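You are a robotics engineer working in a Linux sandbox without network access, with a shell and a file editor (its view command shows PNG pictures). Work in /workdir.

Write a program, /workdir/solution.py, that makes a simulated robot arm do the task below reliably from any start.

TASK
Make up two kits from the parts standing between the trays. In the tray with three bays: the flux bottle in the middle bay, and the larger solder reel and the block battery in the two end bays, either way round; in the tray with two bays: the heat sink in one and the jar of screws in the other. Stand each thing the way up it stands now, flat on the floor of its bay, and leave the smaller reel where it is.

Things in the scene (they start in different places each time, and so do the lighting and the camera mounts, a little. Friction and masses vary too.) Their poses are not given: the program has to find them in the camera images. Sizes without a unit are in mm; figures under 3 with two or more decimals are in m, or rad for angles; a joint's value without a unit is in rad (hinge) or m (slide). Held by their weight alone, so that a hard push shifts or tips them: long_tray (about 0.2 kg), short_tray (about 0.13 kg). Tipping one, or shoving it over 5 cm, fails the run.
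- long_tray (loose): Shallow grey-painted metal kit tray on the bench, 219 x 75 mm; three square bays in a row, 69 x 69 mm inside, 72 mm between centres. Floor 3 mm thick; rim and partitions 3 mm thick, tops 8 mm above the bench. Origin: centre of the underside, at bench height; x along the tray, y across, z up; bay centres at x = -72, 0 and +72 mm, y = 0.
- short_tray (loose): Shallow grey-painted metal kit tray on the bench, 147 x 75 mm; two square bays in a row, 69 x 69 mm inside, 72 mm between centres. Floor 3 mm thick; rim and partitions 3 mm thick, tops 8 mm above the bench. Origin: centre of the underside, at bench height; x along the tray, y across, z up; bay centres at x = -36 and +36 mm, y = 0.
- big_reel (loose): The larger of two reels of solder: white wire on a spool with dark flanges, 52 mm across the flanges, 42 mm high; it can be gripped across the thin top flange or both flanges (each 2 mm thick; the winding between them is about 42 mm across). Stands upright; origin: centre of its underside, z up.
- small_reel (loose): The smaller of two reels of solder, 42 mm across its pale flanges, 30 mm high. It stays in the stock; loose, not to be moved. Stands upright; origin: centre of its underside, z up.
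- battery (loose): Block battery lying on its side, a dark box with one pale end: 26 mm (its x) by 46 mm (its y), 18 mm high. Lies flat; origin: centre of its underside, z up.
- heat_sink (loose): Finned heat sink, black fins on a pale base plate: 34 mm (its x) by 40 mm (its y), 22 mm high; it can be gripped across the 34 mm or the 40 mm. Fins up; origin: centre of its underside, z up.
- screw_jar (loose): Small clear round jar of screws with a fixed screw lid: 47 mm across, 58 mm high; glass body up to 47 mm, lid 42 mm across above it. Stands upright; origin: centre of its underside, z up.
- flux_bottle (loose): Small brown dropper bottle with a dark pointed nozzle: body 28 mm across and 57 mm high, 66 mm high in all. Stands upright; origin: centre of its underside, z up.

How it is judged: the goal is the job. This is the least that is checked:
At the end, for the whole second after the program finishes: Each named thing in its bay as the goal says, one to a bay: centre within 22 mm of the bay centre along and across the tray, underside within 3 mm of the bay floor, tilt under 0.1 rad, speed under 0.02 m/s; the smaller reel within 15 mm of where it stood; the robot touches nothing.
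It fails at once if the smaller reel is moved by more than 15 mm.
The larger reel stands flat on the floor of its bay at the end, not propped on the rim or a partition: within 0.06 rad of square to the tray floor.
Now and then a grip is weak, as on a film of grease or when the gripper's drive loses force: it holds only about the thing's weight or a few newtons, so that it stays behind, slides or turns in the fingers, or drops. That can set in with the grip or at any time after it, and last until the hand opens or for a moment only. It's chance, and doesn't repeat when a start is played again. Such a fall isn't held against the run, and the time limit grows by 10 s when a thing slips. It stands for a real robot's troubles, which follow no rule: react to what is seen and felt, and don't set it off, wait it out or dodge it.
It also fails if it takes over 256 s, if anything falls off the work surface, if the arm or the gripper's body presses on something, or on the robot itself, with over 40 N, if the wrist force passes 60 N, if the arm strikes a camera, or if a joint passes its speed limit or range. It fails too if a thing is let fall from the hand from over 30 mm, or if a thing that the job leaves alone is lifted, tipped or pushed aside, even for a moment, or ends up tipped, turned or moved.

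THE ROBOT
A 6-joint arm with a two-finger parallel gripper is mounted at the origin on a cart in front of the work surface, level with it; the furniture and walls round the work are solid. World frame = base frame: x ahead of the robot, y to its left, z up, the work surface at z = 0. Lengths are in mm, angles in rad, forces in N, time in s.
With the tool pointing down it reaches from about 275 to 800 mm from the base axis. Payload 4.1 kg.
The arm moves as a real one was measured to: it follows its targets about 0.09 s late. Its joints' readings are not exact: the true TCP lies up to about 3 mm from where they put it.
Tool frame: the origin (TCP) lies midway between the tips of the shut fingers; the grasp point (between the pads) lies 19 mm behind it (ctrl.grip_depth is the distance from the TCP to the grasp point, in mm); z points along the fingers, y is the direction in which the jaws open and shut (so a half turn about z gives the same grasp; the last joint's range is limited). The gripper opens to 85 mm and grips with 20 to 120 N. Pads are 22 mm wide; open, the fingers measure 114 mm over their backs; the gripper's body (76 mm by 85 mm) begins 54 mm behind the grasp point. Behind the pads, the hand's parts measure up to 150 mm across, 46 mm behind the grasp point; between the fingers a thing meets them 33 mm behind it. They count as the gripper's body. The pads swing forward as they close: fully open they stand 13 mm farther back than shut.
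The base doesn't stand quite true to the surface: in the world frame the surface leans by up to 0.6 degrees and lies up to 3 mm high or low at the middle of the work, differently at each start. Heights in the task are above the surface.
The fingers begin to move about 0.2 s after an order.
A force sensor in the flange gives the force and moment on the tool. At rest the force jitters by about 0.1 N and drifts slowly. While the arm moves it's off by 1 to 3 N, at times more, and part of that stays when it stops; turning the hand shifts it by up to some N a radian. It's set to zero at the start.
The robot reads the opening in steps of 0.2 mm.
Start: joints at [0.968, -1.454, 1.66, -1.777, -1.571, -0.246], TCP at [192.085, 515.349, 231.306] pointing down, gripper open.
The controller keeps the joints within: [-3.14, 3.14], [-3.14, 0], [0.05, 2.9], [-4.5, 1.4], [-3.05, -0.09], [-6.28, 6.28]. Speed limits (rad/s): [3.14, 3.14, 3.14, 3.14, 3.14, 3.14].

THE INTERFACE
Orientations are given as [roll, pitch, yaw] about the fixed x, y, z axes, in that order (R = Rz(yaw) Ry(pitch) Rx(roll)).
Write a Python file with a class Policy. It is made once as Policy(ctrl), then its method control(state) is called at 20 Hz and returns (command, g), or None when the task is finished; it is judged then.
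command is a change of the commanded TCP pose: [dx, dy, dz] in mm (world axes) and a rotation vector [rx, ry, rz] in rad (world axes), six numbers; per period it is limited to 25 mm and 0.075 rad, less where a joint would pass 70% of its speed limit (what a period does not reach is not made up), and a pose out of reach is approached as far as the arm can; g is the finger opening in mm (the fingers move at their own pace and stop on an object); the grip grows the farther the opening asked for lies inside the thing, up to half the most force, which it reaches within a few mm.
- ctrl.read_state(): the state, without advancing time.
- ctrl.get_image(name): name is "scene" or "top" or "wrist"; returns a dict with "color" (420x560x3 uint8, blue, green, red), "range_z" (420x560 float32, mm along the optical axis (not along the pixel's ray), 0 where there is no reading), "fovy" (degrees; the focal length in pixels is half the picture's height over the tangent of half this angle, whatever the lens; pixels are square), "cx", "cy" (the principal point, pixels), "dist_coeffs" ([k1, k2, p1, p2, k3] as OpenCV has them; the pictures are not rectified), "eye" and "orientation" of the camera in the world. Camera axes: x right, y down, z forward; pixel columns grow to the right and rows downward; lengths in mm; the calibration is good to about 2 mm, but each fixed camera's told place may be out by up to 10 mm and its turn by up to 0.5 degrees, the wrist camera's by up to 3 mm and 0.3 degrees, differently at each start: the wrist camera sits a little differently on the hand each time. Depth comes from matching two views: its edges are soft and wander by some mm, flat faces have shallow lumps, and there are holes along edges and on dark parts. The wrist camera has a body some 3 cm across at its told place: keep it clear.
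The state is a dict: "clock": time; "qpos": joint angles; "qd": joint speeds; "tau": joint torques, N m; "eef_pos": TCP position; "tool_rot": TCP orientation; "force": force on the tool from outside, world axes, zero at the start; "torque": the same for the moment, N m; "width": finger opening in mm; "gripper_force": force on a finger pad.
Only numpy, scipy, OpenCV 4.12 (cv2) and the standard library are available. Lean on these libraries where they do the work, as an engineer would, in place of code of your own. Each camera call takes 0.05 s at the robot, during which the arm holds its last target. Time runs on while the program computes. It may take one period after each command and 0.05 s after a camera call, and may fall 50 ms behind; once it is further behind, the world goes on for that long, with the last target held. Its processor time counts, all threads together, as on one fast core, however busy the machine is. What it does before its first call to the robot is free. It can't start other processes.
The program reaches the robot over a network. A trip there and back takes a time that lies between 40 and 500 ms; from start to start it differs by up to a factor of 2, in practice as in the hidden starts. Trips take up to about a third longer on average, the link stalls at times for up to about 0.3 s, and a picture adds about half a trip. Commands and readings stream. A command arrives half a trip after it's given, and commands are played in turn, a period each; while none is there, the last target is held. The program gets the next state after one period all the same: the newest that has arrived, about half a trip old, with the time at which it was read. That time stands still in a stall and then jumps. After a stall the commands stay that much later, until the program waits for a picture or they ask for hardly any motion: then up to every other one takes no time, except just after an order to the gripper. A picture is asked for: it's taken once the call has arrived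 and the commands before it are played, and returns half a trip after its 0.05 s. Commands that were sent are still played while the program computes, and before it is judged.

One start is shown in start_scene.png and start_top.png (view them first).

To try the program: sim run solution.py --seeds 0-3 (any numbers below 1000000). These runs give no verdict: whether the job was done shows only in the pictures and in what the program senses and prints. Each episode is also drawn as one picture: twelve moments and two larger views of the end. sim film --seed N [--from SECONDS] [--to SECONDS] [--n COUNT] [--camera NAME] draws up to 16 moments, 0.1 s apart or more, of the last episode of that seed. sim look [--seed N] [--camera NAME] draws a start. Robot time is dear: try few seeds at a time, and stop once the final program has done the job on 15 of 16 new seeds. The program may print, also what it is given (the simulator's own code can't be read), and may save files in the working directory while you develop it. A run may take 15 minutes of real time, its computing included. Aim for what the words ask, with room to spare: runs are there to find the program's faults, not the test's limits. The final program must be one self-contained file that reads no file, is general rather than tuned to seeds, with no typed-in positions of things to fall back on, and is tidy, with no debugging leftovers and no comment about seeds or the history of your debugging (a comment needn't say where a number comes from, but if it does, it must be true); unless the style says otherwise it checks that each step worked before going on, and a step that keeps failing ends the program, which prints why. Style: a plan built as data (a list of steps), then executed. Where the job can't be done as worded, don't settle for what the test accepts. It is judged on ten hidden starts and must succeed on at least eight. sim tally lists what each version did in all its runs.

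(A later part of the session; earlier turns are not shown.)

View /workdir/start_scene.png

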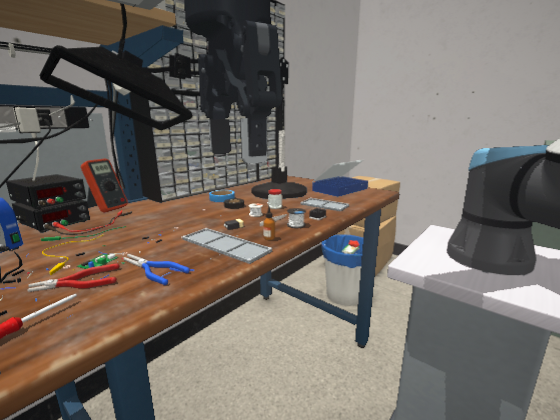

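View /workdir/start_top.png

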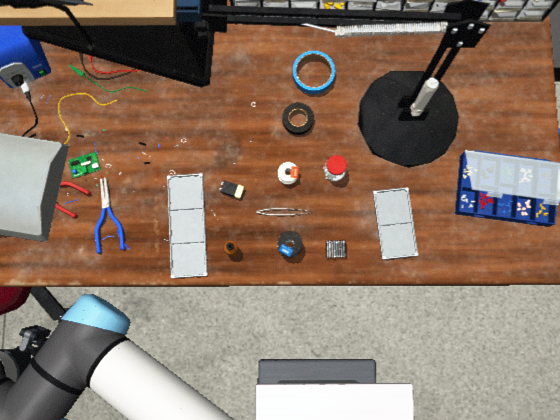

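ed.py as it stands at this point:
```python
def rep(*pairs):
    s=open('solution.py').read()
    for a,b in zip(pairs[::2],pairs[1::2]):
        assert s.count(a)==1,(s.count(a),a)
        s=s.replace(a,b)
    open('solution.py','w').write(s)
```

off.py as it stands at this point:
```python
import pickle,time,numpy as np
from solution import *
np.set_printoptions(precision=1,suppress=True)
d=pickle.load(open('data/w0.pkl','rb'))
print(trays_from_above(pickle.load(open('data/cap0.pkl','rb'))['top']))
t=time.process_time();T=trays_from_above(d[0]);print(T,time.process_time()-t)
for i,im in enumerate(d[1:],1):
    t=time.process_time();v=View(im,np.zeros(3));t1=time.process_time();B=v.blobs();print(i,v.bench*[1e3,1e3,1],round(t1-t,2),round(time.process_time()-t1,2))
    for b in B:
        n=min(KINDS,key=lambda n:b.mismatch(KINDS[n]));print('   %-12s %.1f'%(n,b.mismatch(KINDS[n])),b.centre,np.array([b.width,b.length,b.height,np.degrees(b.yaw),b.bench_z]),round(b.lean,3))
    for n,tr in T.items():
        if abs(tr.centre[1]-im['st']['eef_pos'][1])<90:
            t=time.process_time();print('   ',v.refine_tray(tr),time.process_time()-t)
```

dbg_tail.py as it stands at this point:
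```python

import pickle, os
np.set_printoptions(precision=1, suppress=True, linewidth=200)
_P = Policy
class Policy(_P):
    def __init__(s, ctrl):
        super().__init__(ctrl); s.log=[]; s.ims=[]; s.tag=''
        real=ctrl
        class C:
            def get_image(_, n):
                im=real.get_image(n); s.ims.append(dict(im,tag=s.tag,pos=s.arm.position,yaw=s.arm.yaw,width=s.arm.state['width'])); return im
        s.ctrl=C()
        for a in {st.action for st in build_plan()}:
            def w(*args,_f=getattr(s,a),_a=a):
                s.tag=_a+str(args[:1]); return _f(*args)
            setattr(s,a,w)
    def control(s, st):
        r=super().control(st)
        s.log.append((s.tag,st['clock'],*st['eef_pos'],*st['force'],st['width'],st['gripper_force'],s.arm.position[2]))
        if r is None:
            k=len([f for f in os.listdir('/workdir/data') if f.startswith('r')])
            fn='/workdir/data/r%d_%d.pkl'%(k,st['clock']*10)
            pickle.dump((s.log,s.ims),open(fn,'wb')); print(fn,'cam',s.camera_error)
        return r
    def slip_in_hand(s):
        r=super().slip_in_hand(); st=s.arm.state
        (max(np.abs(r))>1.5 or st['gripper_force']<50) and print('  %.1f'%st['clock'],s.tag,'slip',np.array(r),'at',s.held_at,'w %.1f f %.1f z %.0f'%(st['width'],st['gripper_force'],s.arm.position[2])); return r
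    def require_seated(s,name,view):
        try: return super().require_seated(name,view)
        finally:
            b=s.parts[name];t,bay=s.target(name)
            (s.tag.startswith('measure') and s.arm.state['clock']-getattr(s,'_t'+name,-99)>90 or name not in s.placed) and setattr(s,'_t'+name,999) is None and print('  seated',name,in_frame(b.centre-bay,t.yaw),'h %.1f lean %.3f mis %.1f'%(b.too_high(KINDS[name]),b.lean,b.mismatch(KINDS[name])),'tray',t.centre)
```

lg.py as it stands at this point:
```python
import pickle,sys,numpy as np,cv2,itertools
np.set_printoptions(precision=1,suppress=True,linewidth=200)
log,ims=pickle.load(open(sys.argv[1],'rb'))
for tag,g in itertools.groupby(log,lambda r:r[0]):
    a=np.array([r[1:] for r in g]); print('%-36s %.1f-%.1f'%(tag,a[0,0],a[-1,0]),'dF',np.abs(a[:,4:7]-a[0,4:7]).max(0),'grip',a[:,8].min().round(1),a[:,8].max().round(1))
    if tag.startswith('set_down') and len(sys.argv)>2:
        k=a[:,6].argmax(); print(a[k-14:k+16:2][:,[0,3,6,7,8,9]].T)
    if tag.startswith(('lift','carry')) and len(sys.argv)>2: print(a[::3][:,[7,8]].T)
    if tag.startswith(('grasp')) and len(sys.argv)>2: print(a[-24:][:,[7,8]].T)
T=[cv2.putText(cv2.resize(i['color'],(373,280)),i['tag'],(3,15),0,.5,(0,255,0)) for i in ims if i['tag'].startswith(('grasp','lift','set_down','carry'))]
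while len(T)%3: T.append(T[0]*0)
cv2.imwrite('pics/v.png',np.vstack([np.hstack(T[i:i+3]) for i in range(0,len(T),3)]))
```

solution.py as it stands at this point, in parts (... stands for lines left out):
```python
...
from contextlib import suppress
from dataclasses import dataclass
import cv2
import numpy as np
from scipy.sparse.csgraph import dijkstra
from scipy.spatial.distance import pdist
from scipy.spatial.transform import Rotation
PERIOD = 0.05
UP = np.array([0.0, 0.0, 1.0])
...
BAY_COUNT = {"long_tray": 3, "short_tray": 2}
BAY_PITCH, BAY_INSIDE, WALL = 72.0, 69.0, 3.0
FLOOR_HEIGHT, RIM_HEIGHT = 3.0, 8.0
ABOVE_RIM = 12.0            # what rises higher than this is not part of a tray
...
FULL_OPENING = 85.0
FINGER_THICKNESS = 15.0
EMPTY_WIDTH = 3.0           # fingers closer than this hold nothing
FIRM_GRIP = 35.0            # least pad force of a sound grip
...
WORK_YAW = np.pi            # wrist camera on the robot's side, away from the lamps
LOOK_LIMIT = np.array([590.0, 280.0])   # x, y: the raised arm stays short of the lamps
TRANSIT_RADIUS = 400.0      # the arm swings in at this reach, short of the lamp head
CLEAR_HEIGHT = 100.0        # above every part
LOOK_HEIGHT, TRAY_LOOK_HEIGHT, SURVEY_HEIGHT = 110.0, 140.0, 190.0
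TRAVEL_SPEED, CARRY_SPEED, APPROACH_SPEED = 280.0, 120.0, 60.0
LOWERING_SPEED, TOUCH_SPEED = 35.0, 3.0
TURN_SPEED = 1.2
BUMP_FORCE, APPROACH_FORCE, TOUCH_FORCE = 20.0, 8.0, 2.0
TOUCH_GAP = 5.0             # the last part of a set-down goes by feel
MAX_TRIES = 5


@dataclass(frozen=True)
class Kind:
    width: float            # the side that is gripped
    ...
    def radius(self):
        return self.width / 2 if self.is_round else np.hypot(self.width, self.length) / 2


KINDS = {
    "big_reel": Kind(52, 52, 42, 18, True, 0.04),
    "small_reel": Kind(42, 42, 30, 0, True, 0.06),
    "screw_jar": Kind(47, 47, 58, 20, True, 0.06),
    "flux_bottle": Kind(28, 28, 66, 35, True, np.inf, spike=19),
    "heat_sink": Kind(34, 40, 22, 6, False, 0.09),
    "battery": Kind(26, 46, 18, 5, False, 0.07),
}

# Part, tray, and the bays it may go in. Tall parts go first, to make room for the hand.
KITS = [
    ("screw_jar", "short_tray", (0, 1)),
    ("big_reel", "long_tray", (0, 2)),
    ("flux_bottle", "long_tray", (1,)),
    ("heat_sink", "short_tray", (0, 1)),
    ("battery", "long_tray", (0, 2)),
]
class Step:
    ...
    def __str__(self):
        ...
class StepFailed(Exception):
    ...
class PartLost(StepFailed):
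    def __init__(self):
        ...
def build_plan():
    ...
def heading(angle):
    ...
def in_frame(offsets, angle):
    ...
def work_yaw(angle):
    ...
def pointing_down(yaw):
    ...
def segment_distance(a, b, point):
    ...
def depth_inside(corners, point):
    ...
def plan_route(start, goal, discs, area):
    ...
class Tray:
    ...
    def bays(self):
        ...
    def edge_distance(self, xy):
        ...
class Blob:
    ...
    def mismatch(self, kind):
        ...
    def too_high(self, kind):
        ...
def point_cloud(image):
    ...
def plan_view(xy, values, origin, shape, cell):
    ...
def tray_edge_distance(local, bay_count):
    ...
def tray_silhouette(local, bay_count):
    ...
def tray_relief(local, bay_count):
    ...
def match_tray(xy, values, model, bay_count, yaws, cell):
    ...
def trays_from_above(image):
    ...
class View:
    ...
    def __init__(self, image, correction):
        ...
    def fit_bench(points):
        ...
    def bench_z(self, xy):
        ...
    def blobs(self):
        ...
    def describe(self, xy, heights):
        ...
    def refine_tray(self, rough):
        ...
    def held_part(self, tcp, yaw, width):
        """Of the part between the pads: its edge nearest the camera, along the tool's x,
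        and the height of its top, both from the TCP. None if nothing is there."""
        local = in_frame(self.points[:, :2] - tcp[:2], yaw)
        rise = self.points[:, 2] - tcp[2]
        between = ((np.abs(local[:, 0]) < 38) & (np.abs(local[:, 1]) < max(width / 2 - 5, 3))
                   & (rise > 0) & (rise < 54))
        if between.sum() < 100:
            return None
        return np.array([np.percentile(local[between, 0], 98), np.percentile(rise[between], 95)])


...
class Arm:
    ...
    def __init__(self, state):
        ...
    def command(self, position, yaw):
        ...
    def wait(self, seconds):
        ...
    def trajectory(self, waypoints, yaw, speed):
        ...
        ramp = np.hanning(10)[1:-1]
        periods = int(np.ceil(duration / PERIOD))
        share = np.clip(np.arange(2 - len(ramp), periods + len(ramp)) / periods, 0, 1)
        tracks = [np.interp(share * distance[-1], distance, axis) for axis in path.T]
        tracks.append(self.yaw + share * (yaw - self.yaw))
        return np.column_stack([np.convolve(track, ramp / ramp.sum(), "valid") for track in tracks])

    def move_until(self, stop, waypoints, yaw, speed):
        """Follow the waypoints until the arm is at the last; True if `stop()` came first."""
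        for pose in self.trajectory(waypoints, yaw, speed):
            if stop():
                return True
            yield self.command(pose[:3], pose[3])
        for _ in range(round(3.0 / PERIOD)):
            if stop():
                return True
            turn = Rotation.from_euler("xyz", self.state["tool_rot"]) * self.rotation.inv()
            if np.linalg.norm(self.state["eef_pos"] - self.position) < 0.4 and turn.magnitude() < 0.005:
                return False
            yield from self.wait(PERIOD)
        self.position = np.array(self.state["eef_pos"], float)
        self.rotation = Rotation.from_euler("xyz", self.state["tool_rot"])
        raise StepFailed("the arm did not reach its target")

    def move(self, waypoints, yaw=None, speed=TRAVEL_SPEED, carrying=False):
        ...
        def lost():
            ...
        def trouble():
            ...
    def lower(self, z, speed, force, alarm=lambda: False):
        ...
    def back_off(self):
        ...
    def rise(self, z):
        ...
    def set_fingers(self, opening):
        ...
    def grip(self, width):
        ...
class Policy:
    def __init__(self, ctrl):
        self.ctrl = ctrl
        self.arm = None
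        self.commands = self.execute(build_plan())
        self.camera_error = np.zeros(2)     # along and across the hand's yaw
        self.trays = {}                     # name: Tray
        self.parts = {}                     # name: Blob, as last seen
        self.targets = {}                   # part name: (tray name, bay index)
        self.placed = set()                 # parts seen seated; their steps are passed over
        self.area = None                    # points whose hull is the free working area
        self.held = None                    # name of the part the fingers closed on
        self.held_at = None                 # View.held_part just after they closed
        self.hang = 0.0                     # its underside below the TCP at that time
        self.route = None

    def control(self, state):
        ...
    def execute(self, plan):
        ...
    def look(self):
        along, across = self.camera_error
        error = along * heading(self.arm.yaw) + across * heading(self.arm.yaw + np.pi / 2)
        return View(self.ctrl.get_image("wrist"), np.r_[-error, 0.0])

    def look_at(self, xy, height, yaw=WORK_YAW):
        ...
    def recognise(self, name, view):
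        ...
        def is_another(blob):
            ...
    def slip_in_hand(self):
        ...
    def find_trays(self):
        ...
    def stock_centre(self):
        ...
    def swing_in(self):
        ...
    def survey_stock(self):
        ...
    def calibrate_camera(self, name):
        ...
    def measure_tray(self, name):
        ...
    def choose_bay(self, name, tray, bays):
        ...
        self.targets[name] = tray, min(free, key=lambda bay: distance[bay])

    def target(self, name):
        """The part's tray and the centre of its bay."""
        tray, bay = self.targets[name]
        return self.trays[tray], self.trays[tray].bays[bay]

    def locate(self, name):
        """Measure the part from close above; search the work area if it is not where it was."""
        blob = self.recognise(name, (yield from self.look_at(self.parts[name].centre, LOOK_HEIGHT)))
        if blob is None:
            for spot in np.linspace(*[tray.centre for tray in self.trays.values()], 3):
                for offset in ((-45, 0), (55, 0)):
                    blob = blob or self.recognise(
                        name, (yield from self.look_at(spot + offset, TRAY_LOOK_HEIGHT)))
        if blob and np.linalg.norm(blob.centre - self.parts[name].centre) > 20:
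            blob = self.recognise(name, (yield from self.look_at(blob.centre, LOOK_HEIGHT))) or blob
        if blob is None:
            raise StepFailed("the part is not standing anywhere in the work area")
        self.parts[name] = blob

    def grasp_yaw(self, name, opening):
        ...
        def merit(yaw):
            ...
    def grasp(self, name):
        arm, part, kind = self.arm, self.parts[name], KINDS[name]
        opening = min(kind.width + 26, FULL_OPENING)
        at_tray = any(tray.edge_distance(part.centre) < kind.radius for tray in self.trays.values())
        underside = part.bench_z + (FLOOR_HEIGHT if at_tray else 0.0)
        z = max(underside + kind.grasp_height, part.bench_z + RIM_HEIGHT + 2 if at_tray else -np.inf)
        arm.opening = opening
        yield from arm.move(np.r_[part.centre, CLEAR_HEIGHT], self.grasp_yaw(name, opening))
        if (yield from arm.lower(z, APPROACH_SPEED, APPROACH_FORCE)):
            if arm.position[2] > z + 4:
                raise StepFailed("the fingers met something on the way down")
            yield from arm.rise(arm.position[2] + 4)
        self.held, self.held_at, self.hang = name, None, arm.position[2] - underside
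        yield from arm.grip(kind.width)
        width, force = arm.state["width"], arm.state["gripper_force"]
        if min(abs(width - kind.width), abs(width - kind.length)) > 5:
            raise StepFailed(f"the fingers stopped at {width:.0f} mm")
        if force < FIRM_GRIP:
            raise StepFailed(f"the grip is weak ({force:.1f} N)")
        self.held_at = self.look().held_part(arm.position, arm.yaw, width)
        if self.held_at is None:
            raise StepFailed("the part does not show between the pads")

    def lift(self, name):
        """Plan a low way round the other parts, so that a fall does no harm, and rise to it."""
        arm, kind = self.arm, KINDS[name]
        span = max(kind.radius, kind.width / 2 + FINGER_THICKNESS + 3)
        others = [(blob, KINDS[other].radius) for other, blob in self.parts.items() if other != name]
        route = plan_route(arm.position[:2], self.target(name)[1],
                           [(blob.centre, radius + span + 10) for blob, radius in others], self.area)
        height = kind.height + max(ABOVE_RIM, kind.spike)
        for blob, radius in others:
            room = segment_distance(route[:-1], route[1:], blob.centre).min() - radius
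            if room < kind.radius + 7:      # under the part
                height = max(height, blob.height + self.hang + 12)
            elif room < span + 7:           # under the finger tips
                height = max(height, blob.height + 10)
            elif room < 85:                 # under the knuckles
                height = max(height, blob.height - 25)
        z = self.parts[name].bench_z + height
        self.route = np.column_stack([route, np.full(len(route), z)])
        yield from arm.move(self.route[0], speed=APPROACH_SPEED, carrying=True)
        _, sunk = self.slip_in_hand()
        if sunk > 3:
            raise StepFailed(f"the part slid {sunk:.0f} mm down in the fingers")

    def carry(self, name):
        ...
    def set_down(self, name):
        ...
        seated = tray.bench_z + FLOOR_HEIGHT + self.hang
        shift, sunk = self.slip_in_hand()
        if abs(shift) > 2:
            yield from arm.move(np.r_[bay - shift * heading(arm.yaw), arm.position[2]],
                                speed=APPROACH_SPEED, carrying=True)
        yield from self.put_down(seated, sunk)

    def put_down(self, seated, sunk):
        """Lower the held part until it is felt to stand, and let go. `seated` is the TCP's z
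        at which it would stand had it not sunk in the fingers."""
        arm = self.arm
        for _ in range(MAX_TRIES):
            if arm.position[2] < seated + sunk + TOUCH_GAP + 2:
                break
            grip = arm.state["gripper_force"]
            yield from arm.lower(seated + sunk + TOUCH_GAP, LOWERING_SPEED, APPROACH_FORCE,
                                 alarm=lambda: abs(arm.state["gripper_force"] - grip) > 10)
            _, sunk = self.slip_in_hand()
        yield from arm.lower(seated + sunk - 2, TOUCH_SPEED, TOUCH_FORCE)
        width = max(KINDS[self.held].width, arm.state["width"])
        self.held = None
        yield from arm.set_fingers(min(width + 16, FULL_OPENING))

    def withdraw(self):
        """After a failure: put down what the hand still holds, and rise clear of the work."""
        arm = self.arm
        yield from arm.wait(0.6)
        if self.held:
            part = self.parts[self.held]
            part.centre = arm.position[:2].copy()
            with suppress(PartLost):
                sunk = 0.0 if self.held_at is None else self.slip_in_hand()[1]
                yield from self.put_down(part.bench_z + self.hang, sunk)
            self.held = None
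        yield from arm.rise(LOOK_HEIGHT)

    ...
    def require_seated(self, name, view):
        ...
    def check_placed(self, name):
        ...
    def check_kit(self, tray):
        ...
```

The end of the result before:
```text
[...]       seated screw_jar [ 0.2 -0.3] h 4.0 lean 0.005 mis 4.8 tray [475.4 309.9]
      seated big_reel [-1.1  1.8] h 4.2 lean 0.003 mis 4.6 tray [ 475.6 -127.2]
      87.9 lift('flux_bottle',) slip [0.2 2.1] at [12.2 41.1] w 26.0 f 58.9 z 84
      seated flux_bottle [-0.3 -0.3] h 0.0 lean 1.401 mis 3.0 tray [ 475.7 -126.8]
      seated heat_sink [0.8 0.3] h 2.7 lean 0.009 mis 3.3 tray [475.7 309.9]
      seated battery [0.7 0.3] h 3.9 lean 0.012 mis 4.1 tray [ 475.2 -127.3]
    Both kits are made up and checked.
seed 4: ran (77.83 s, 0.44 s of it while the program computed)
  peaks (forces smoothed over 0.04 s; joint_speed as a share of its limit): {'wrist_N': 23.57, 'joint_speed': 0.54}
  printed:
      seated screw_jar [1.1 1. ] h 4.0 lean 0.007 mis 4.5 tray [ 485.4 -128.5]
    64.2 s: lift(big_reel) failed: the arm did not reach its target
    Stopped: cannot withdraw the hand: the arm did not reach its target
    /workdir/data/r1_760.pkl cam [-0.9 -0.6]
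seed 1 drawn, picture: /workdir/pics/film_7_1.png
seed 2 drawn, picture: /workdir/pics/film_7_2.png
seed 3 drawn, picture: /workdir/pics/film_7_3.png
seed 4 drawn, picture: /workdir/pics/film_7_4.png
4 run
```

```bash
cd /workdir; python3 - <<'E'
import pickle,numpy as np
np.set_printoptions(precision=2,suppress=True,linewidth=200)
log,ims=pickle.load(open('data/r1_760.pkl','rb'))
for r in log:
    if 57<r[1]<64.3 and int(r[1]*20)%2==0: print(r[0][:6],np.array(r[1:]))
E
python3 lg.py data/r3_1317.pkl;  python3 lg.py data/r1_760.pkl; ls -la data
```

View /workdir/pics/film_7_3.png

```text
grasp( [ 57.03 549.68 201.66  63.95   5.51  -0.04   0.66  78.03   0.    20.4 ]
grasp( [ 57.12 549.71 201.66  59.07   4.8    0.17   0.4   78.03   0.    18.1 ]
grasp( [ 57.23 549.69 201.65  52.2    4.76  -0.33   0.29  78.03   0.    17.67]
grasp( [ 57.33 549.69 201.66  46.3    5.22  -0.06   0.31  78.03   0.    17.67]
grasp( [ 57.33 549.69 201.66  46.3    5.22  -0.06   0.31  78.03   0.    17.67]
grasp( [ 57.33 549.69 201.66  46.3    5.22  -0.06   0.31  78.03   0.    17.67]
grasp( [ 57.34 549.7  201.66  45.84   4.98  -0.07   0.13  78.03   0.    17.67]
grasp( [ 57.44 549.7  201.64  39.95   5.07   0.18  -0.58  78.03   0.    17.67]
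grasp( [ 57.54 549.73 201.66  34.09   4.85  -0.    -0.19  78.03   0.    17.67]
grasp( [ 57.74 549.63 201.65  22.82   5.32   0.26   0.46  78.03   0.    17.67]
grasp( [ 57.8  549.62 201.62  20.43   5.55   0.17   0.21  78.03   0.    17.67]
grasp( [ 57.9  549.61 201.63  18.18   5.07  -0.03   0.15  78.03   0.    17.67]
grasp( [ 58.03 549.65 201.64  17.64   5.     0.06   0.23  78.03   0.    17.67]
grasp( [ 58.11 549.7  201.66  17.68   5.04  -0.13   0.38  78.03   0.    17.67]
grasp( [ 58.22 549.68 201.66  17.68   5.07  -0.07   0.64  78.03   0.    17.67]
grasp( [ 58.32 549.69 201.63  17.68   5.11  -0.21   0.45  78.03   0.    18.47]
grasp( [ 58.5  549.68 201.66  17.69   4.98   0.15   0.58  78.03   0.    18.47]
grasp( [ 58.71 549.7  201.66  17.69   5.17   0.13   0.55  78.03   0.    18.47]
grasp( [ 58.81 549.68 201.66  17.68   5.04   0.23   0.71  65.28   0.    18.47]
grasp( [ 58.9  549.68 201.65  17.66   4.8    0.21   0.64  56.1    0.    18.47]
grasp( [ 59.   549.69 201.66  17.68   5.05   0.08   0.71  55.93   0.    18.47]
grasp( [ 59.11 549.65 201.63  18.08   4.85  -0.58   1.94  50.15   2.    18.47]
grasp( [ 59.21 549.86 201.61  18.71   4.48  -0.45   3.1   47.09  60.98  18.47]
grasp( [ 59.23 549.84 201.62  18.71   4.63  -0.43   3.1   47.09  60.98  18.47]
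grasp( [ 59.23 549.84 201.62  18.71   4.63  -0.43   3.1   47.09  60.98  18.47]
grasp( [ 59.33 549.85 201.62  18.72   4.48  -0.28   3.45  47.09  60.98  18.47]
lift(' [ 60.31 549.82 201.61  18.68   4.58  -0.29   3.27  47.09  60.98  19.73]
lift(' [ 60.41 549.84 201.61  18.69   4.47  -0.23   3.19  47.09  60.98  23.3 ]
lift(' [ 60.5  549.86 201.6   18.69   4.61  -0.15   3.27  47.09  60.98  28.74]
lift(' [ 60.5  549.86 201.6   18.69   4.61  -0.15   3.27  47.09  60.98  31.67]
lift(' [ 60.53 549.85 201.63  18.7    4.82  -0.21   3.45  47.09  60.98  34.61]
lift(' [ 60.63 549.85 201.61  18.69   4.55  -0.42   3.12  47.09  60.98  40.47]
lift(' [ 60.83 549.77 201.62  18.79   5.68   0.4   -0.97  47.09  61.64  48.85]
lift(' [ 61.   549.37 201.59  19.25   4.54  -0.12  -4.92  47.09  62.11  53.25]
lift(' [ 61.1  549.28 201.59  22.14   4.3    0.08  -5.36  47.09  62.11  53.67]
lift(' [ 61.22 549.34 201.61  26.65   4.77   0.37  -4.73  47.09  62.12  53.67]
lift(' [ 61.32 549.35 201.62  32.03   4.87   0.34  -5.01  47.09  62.12  53.67]
lift(' [ 61.43 549.41 201.62  38.9    4.48  -0.17  -4.58  47.09  62.12  53.67]
lift(' [ 61.53 549.4  201.62  44.68   4.96  -1.46  -5.05  47.09  62.12  53.67]
lift(' [ 61.62 549.45 201.63  49.27   5.65  -0.38  -3.75  47.09  62.13  53.67]
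lift(' [ 61.73 549.48 201.63  52.31   5.66  -0.17  -3.66  47.09  62.13  53.67]
lift(' [ 61.83 549.44 201.63  53.27   5.07  -0.41  -4.63  47.09  62.13  53.67]
lift(' [ 61.93 549.4  201.6   53.3    5.09  -0.05  -4.85  47.09  62.13  53.67]
lift(' [ 62.01 549.39 201.6   53.27   5.    -0.09  -4.89  47.09  62.13  53.67]
lift(' [ 62.11 549.39 201.62  53.28   5.17  -0.32  -4.84  47.09  62.13  53.67]
lift(' [ 62.24 549.38 201.62  53.28   5.16  -0.22  -4.7   47.09  62.13  53.67]
lift(' [ 62.34 549.39 201.61  53.29   5.48  -0.2   -4.61  47.09  62.13  53.67]
lift(' [ 62.52 549.39 201.62  53.28   5.11  -0.37  -4.67  47.09  62.13  53.67]
lift(' [ 62.62 549.41 201.61  53.3    5.31  -0.06  -4.78  47.09  62.13  53.67]
lift(' [ 62.72 549.4  201.63  53.3    5.52  -0.34  -4.66  47.09  62.13  53.67]
lift(' [ 62.83 549.38 201.62  53.28   5.37  -0.17  -4.45  47.09  62.13  53.67]
lift(' [ 62.92 549.4  201.62  53.29   5.25  -0.42  -4.35  47.09  62.13  53.67]
lift(' [ 63.02 549.39 201.62  53.3    5.35  -0.15  -4.68  47.09  62.13  53.67]
lift(' [ 63.03 549.39 201.62  53.29   5.15  -0.11  -4.69  47.09  62.13  53.67]
lift(' [ 63.13 549.4  201.63  53.3    5.23  -0.35  -4.7   47.09  62.13  53.67]
lift(' [ 63.23 549.39 201.62  53.28   5.2   -0.34  -4.98  47.09  62.13  53.67]
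lift(' [ 63.42 549.38 201.62  53.28   5.25  -0.37  -4.53  47.09  62.13  53.67]
lift(' [ 63.53 549.4  201.62  53.3    5.09  -0.16  -4.86  47.09  62.13  53.67]
lift(' [ 63.63 549.4  201.62  53.29   5.38  -0.16  -4.52  47.09  62.13  53.67]
lift(' [ 63.7  549.39 201.62  53.28   5.2   -0.4   -4.74  47.09  62.13  53.67]
lift(' [ 63.8  549.4  201.62  53.28   5.49  -0.63  -4.54  47.09  62.13  53.67]
lift(' [ 63.93 549.39 201.62  53.29   5.38  -0.36  -4.44  47.09  62.13  53.67]
lift(' [ 64.03 549.39 201.61  53.3    5.06  -0.18  -4.74  47.09  62.13  53.67]
lift(' [ 64.21 549.38 201.62  53.27   5.27  -0.1   -4.74  47.09  62.13  53.3 ]
swing_in()                           0.0-3.1 dF [2.  3.1 1.4] grip 0.0 0.0
survey_stock()                       3.3-6.0 dF [3.4 1.4 1.2] grip 0.0 0.0
calibrate_camera('big_reel',)        6.1-12.8 dF [2.2 3.1 1.5] grip 0.0 0.0
measure_tray('long_tray',)           12.9-15.6 dF [2.1 2.3 1.2] grip 0.0 0.0
measure_tray('short_tray',)          15.6-18.7 dF [1.5 3.5 1.8] grip 0.0 0.0
locate('screw_jar',)                 18.8-21.2 dF [1.3 2.4 0.9] grip 0.0 0.0
grasp('screw_jar',)                  21.3-26.7 dF [2.  0.8 1.3] grip 0.0 61.3
lift('screw_jar',)                   26.8-28.9 dF [0.8 1.  2.9] grip 61.2 61.3
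carry('screw_jar',)                  28.9-32.8 dF [1.7 2.2 1.9] grip 61.2 61.2
set_down('screw_jar',)               32.9-39.1 dF [ 3.7  1.7 24.2] grip 0.0 63.8
measure_tray('short_tray',)          39.1-41.5 dF [2.  1.2 2. ] grip 0.0 0.0
locate('big_reel',)                  41.6-44.3 dF [1.2 2.1 2.2] grip 0.0 0.0
grasp('big_reel',)                   44.4-49.1 dF [1.7 1.1 9.8] grip 0.0 61.0
lift('big_reel',)                    49.1-51.0 dF [1.4 1.4 7.3] grip 61.0 62.0
carry('big_reel',)                   51.0-53.8 dF [0.8 1.8 0.9] grip 62.0 62.0
set_down('big_reel',)                53.8-59.5 dF [ 4.1  1.4 14.6] grip 0.0 62.7
measure_tray('long_tray',)           59.6-62.2 dF [1.8 1.3 1.2] grip 0.0 0.0
locate('flux_bottle',)               62.2-64.2 dF [2.6 2.1 0.9] grip 0.0 0.0
grasp('flux_bottle',)                64.2-68.7 dF [0.9 1.1 0.9] grip 0.0 58.9
lift('flux_bottle',)                 68.9-71.0 dF [0.9 1.  1.2] grip 58.9 58.9
carry('flux_bottle',)                71.0-73.5 dF [1.6 1.6 1.2] grip 58.9 58.9
set_down('flux_bottle',)             73.5-80.2 dF [ 4.4  2.2 19.7] grip 0.0 61.0
measure_tray('long_tray',)           80.3-82.6 dF [0.7 1.1 1.9] grip 0.0 0.0
locate('heat_sink',)                 82.6-85.3 dF [1.2 2.9 1.5] grip 0.0 0.0
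grasp('heat_sink',)                  85.3-91.3 dF [1.6 2.9 1.3] grip 0.0 59.8
lift('heat_sink',)                   91.4-93.2 dF [0.8 1.3 0.9] grip 59.8 59.8
carry('heat_sink',)                  93.3-95.9 dF [2.6 2.4 1. ] grip 59.8 59.9
set_down('heat_sink',)               96.0-101.4 dF [ 4.5  1.8 17.8] grip 0.0 61.8
measure_tray('short_tray',)          101.5-104.0 dF [1.5 0.9 1.3] grip 0.0 0.0
locate('battery',)                   104.1-106.4 dF [1.7 2.3 1.6] grip 0.0 0.0
grasp('battery',)                    106.4-112.5 dF [3.2 2.1 4.3] grip 0.0 61.0
lift('battery',)                     112.6-114.6 dF [1.  1.1 1. ] grip 61.0 61.0
carry('battery',)                    114.7-118.5 dF [2.3 2.1 1.7] grip 61.0 61.2
set_down('battery',)                 118.5-124.7 dF [ 3.7  2.1 18.6] grip 0.0 63.4
measure_tray('long_tray',)           124.7-128.7 dF [1.8 1.4 2. ] grip 0.0 0.0
measure_tray('short_tray',)          128.7-131.7 dF [1.2 4.1 1.7] grip 0.0 0.0
swing_in()                           0.0-3.5 dF [7.2 1.6 1.3] grip 0.0 0.0
survey_stock()                       3.6-11.6 dF [3.2 2.9 1.3] grip 0.0 0.0
calibrate_camera('big_reel',)        11.6-19.2 dF [4.3 3.8 1.4] grip 0.0 0.0
measure_tray('long_tray',)           19.3-22.5 dF [1.8 4.  1. ] grip 0.0 0.0
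measure_tray('short_tray',)          22.5-26.1 dF [1.9 4.3 1.2] grip 0.0 0.0
locate('screw_jar',)                 26.1-28.8 dF [3.1 2.8 1.1] grip 0.0 0.0
grasp('screw_jar',)                  28.8-34.3 dF [1.6 1.6 1.2] grip 0.0 61.8
lift('screw_jar',)                   34.4-37.0 dF [0.7 1.2 2.3] grip 61.7 61.8
carry('screw_jar',)                  37.0-40.2 dF [1.  1.8 1.3] grip 61.7 61.7
set_down('screw_jar',)               40.3-47.3 dF [ 4.4  2.1 25.1] grip 12.2 64.3
measure_tray('short_tray',)          47.5-50.4 dF [1.5 1.4 1.3] grip 0.0 0.0
locate('big_reel',)                  50.4-53.5 dF [0.8 1.8 2.1] grip 0.0 0.0
grasp('big_reel',)                   53.5-59.3 dF [2.5 0.9 2.9] grip 0.0 61.0
lift('big_reel',)                    59.4-76.0 dF [ 7.5  2.  18.8] grip 0.0 63.4
total 269480
drwxr-xr-x 2 agent agent     4096 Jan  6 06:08 .
drwxr-xr-x 4 agent agent     4096 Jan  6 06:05 ..
-rw-r--r-- 1 agent agent  4940998 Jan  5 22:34 cap0.pkl
-rw-r--r-- 1 agent agent 56382489 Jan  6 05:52 r0_1391.pkl
-rw-r--r-- 1 agent agent 31494924 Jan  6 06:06 r1_760.pkl
-rw-r--r-- 1 agent agent 31636558 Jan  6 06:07 r2_1159.pkl
-rw-r--r-- 1 agent agent 66243975 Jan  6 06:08 r3_1317.pkl
-rw-r--r-- 1 agent agent 67108864 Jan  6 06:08 r4_1601.pkl
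-rw-r--r-- 1 agent agent 18119758 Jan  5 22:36 w0.pkl
```

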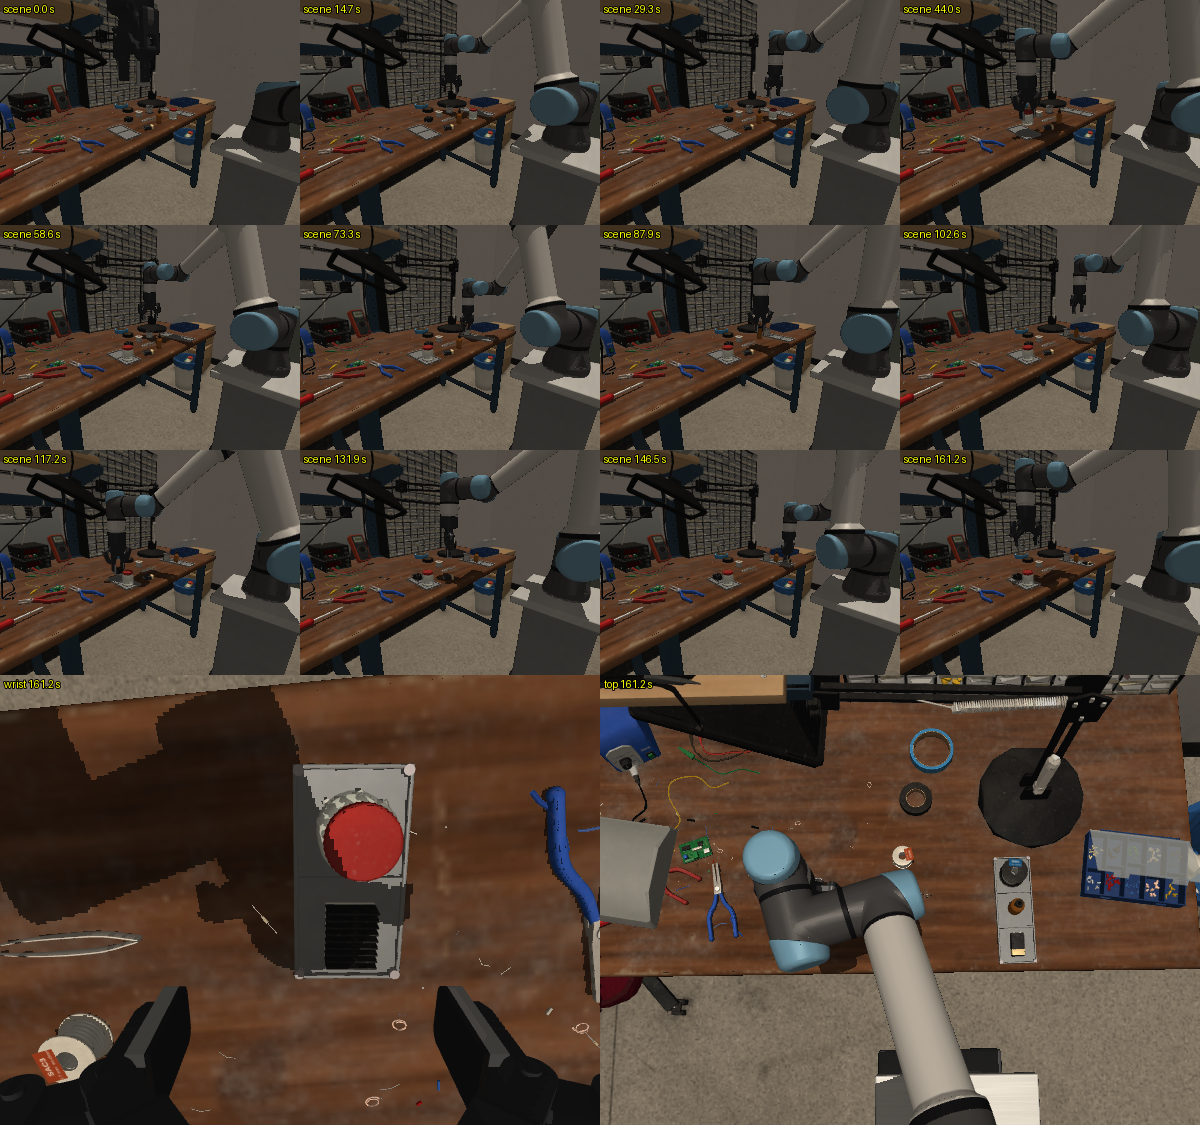

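```bash
cd /workdir; cat > e3.py <<'E'
from ed import rep
rep('35.0, 3.0','35.0, 2.0',
'TOUCH_GAP = 5.0             # the last part of a set-down goes by feel',
'TOUCH_GAP, TOUCH_DEPTH = 3.0, 6.0       # a set-down goes by feel from above to below its goal',
'''            turn = Rotation.from_euler("xyz", self.state["tool_rot"]) * self.rotation.inv()
            if np.linalg.norm(self.state["eef_pos"] - self.position) < 0.4 and turn.magnitude() < 0.005:
''','''            if self.has_arrived():
''',
'''    def move_until(''','''    def has_arrived(self):
        turn = Rotation.from_euler("xyz", self.state["tool_rot"]) * self.rotation.inv()
        return (np.linalg.norm(self.state["eef_pos"] - self.position) < 1.5
                and turn.magnitude() < 0.01 and np.abs(self.state["qd"]).max() < 0.03)

    def move_until(''',
'''        return np.array([np.percentile(local[between, 0], 98), np.percentile(rise[between], 95)])
''','''        upper = np.sort(rise[between & (rise > np.percentile(rise[between], 98) - 21)])
        crowd = np.searchsorted(upper, upper + 1) - np.searchsorted(upper, upper - 1)
        return np.array([np.percentile(local[between, 0], 98), upper[crowd.argmax()]])
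''',
'and the height of its top, both','and the height of its top face, both',
'''abs(width - kind.length)) > 5:''','''abs(width - kind.length)) > 0.2 * kind.width:''',
'''        at_tray = any(tray.edge_distance(part.centre) < kind.radius for tray in self.trays.values())
        underside = part.bench_z + (FLOOR_HEIGHT if at_tray else 0.0)
        z = max(underside + kind.grasp_height, part.bench_z + RIM_HEIGHT + 2 if at_tray else -np.inf)
''','''        z = part.bench_z + kind.grasp_height
        if self.near_tray(part.centre, opening / 2 + FINGER_THICKNESS):
            z = max(z + FLOOR_HEIGHT, part.bench_z + RIM_HEIGHT + 1)
''',
'arm.position[2] - underside','arm.position[2] - part.bench_z',
'''    def locate(self''','''    def near_tray(self, xy, reach):
        return any(tray.edge_distance(xy) < reach for tray in self.trays.values())

    def locate(self''',
'# its underside below the TCP at that time',"# the TCP's height above the bench at that time",
'kind.height + max(ABOVE_RIM, kind.spike)','kind.height + RIM_HEIGHT + 2',
'Kind(47, 47, 58, 20,','Kind(47, 47, 58, 22,',
'def put_down(self, seated, sunk):','def put_down(self, seated, sunk, depth=TOUCH_DEPTH):',
'seated + sunk - 2,','seated + sunk - depth,',
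'''        yield from arm.wait(0.6)
        if self.held:
            part = self.parts[self.held]
            part.centre = arm.position[:2].copy()
''','''        if self.held:
            part = self.parts[self.held]
            part.centre = np.array(arm.state["eef_pos"][:2])
            yield from arm.wait(0.3)
''',
'''                yield from self.put_down(part.bench_z + self.hang, sunk)
''','''                rim = RIM_HEIGHT * self.near_tray(arm.position[:2], KINDS[self.held].radius)
                yield from self.put_down(part.bench_z + rim + self.hang, sunk, rim + TOUCH_DEPTH)
''',
'''        return View(self.ctrl.get_image("wrist"), np.r_[-error, 0.0])
''','''        view = View(self.ctrl.get_image("wrist"), np.r_[-error, 0.0])
        self.arm.state = self.ctrl.read_state()
        return view
''',
# a failed grasp simply lets go: the part still stands where it stood
'''        self.held, self.held_at, self.hang = name, None, arm.position[2] - part.bench_z
        yield from arm.grip(kind.width)
        width, force = arm.state["width"], arm.state["gripper_force"]
        if min(abs(width - kind.width), abs(width - kind.length)) > 0.2 * kind.width:
            raise StepFailed(f"the fingers stopped at {width:.0f} mm")
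        if force < FIRM_GRIP:
            raise StepFailed(f"the grip is weak ({force:.1f} N)")
        self.held_at = self.look().held_part(arm.position, arm.yaw, width)
        if self.held_at is None:
            raise StepFailed("the part does not show between the pads")
''','''        self.hang = arm.position[2] - part.bench_z
        yield from arm.grip(kind.width)
        try:
            self.held_at = self.look().held_part(arm.position, arm.yaw, kind.width)
            self.check_grip(kind)
        except StepFailed:
            yield from arm.set_fingers(opening)
            raise
        self.held = name

    def check_grip(self, kind):
        width, force = self.arm.state["width"], self.arm.state["gripper_force"]
        if min(abs(width - kind.width), abs(width - kind.length)) > 0.2 * kind.width:
            raise StepFailed(f"the fingers stopped at {width:.0f} mm")
        if force < FIRM_GRIP:
            raise StepFailed(f"the grip is weak ({force:.1f} N)")
        if self.held_at is None:
            raise StepFailed("the part does not show between the pads")
''',
'''sunk = 0.0 if self.held_at is None else self.slip_in_hand()[1]''','''_, sunk = self.slip_in_hand()''',
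'# name of the part the fingers closed on','# name of the part in the hand',
'just after they closed','just after the grasp')
E
python3 e3.py; python3 - <<'E'
import pickle,numpy as np
from solution import *
np.set_printoptions(precision=1,suppress=True,linewidth=200)
for f in ['r0_1391','r3_1317','r1_760']:
    log,ims=pickle.load(open(f'data/{f}.pkl','rb'))
    for i in ims:
        if i['tag'].startswith(('grasp','lift','set_')):
            if i['tag'][0]=='g': print('\n',i['tag'],end=' ')
            print(View(i,np.zeros(3)).held_part(i['pos'],i['yaw'],i['width']),end=' ')
print()
for i in ims:
    if i['tag'].startswith('surv'):
        print(i['pos'])
        for b in View(i,np.zeros(3)).blobs():
            n=min(KINDS,key=lambda n:b.mismatch(KINDS[n]));print('   %-12s %.1f'%(n,b.mismatch(KINDS[n])),b.centre,np.array([b.width,b.length,b.height]))
E
rm data/r4* data/r2*
sed -i "s/s.ims.append(dict(im,tag/s.ims.append(dict(im,color=cv2.imencode('.jpg',im['color'])[1],range_z=im['range_z'].astype(np.float16),tag/" dbg_tail.py
sed -i "s/cv2.resize(i\['color'\]/cv2.resize(cv2.imdecode(i['color'],1)/" lg.py
```

```text

 grasp('screw_jar',) [20.2 37.7] [20.3 37.5] [20.3 37.5] 
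 grasp('big_reel',) [22.4 24.2] [23.2 23.4] [22.9 23.3] 
 grasp('flux_bottle',) [10.5 30.8] [10.8 30.9] [10.5 30.8] 
 grasp('heat_sink',) [17.8 15.1] [17.9 14.6] [18.  14.6] 
 grasp('battery',) [21.7 12.2] [21.9 11.9] [21.8 11.9] 
 grasp('screw_jar',) [18.8 37.3] [19.  37.2] [19.  37.3] [18.9 37.3] 
 grasp('big_reel',) [20.1 23.7] [20.5 23.1] [20.4 23. ] [20.4 23. ] 
 grasp('flux_bottle',) [ 9.4 31. ] [ 9.5 30.9] [ 9.6 30.9] [ 9.6 31. ] [ 9.7 30.9] 
 grasp('heat_sink',) [17.1 14.9] [17.1 15. ] [17.2 14.8] [17.2 14.7] 
 grasp('battery',) [21.4 12. ] [21.2 12.1] [21.  12.1] [21.2 12.2] 
 grasp('screw_jar',) [21.4 37.2] [21.4 37.1] [21.4 37.1] [21.3 37.2] 
 grasp('big_reel',) [22.9 23.7] [22.9 23.3] [22.8 23.4] 
[445.2  97.  190. ]
   small_reel   2.8 [436.   10.9] [38.6 38.9 31.7]
   battery      1.3 [428.6 193.2] [25.6 45.8 19.2]
   heat_sink    3.4 [441.4 113.1] [32.9 39.8 18.8]
   flux_bottle  3.7 [581.  102.4] [18.8 23.9 72.7]
[535.2  97.  190. ]
   small_reel   2.1 [434.9  10. ] [40.  40.6 31.8]
   battery      1.8 [429.2 192.4] [24.5 46.5 19. ]
   heat_sink    3.5 [440.4 112.7] [31.7 39.3 19.4]
   big_reel     2.3 [551.  202.8] [49.5 49.6 43.6]
   flux_bottle  3.7 [581.2 103.1] [17.1 25.  75.3]
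   small_reel   19.2 [711.5  73.4] [65.2 66.  19.4]
[480.2 157.  190. ]
   small_reel   2.1 [434.5  10.1] [38.6 41.8 31.8]
   battery      1.1 [428.6 193.4] [25.8 45.5 19. ]
   heat_sink    2.7 [442.4 112.7] [32.9 41.3 19.9]
   big_reel     2.7 [551.  202.9] [46.4 49.6 43.6]
   flux_bottle  3.1 [581. 103.] [18.  26.4 72.8]
[480.2  37.  190. ]
   small_reel   2.7 [435.   10.3] [38.5 39.6 31.9]
   battery      1.2 [428.8 191.8] [26.  45.9 19.2]
   heat_sink    1.2 [439.8 113.4] [33.2 40.7 21.4]
   big_reel     2.8 [549.  202.6] [48.3 48.5 43.5]
   flux_bottle  4.5 [578.6 101.6] [16.9 23.1 72.2]
   screw_jar    4.2 [594.8   7.6] [40.3 41.  58.8]
```

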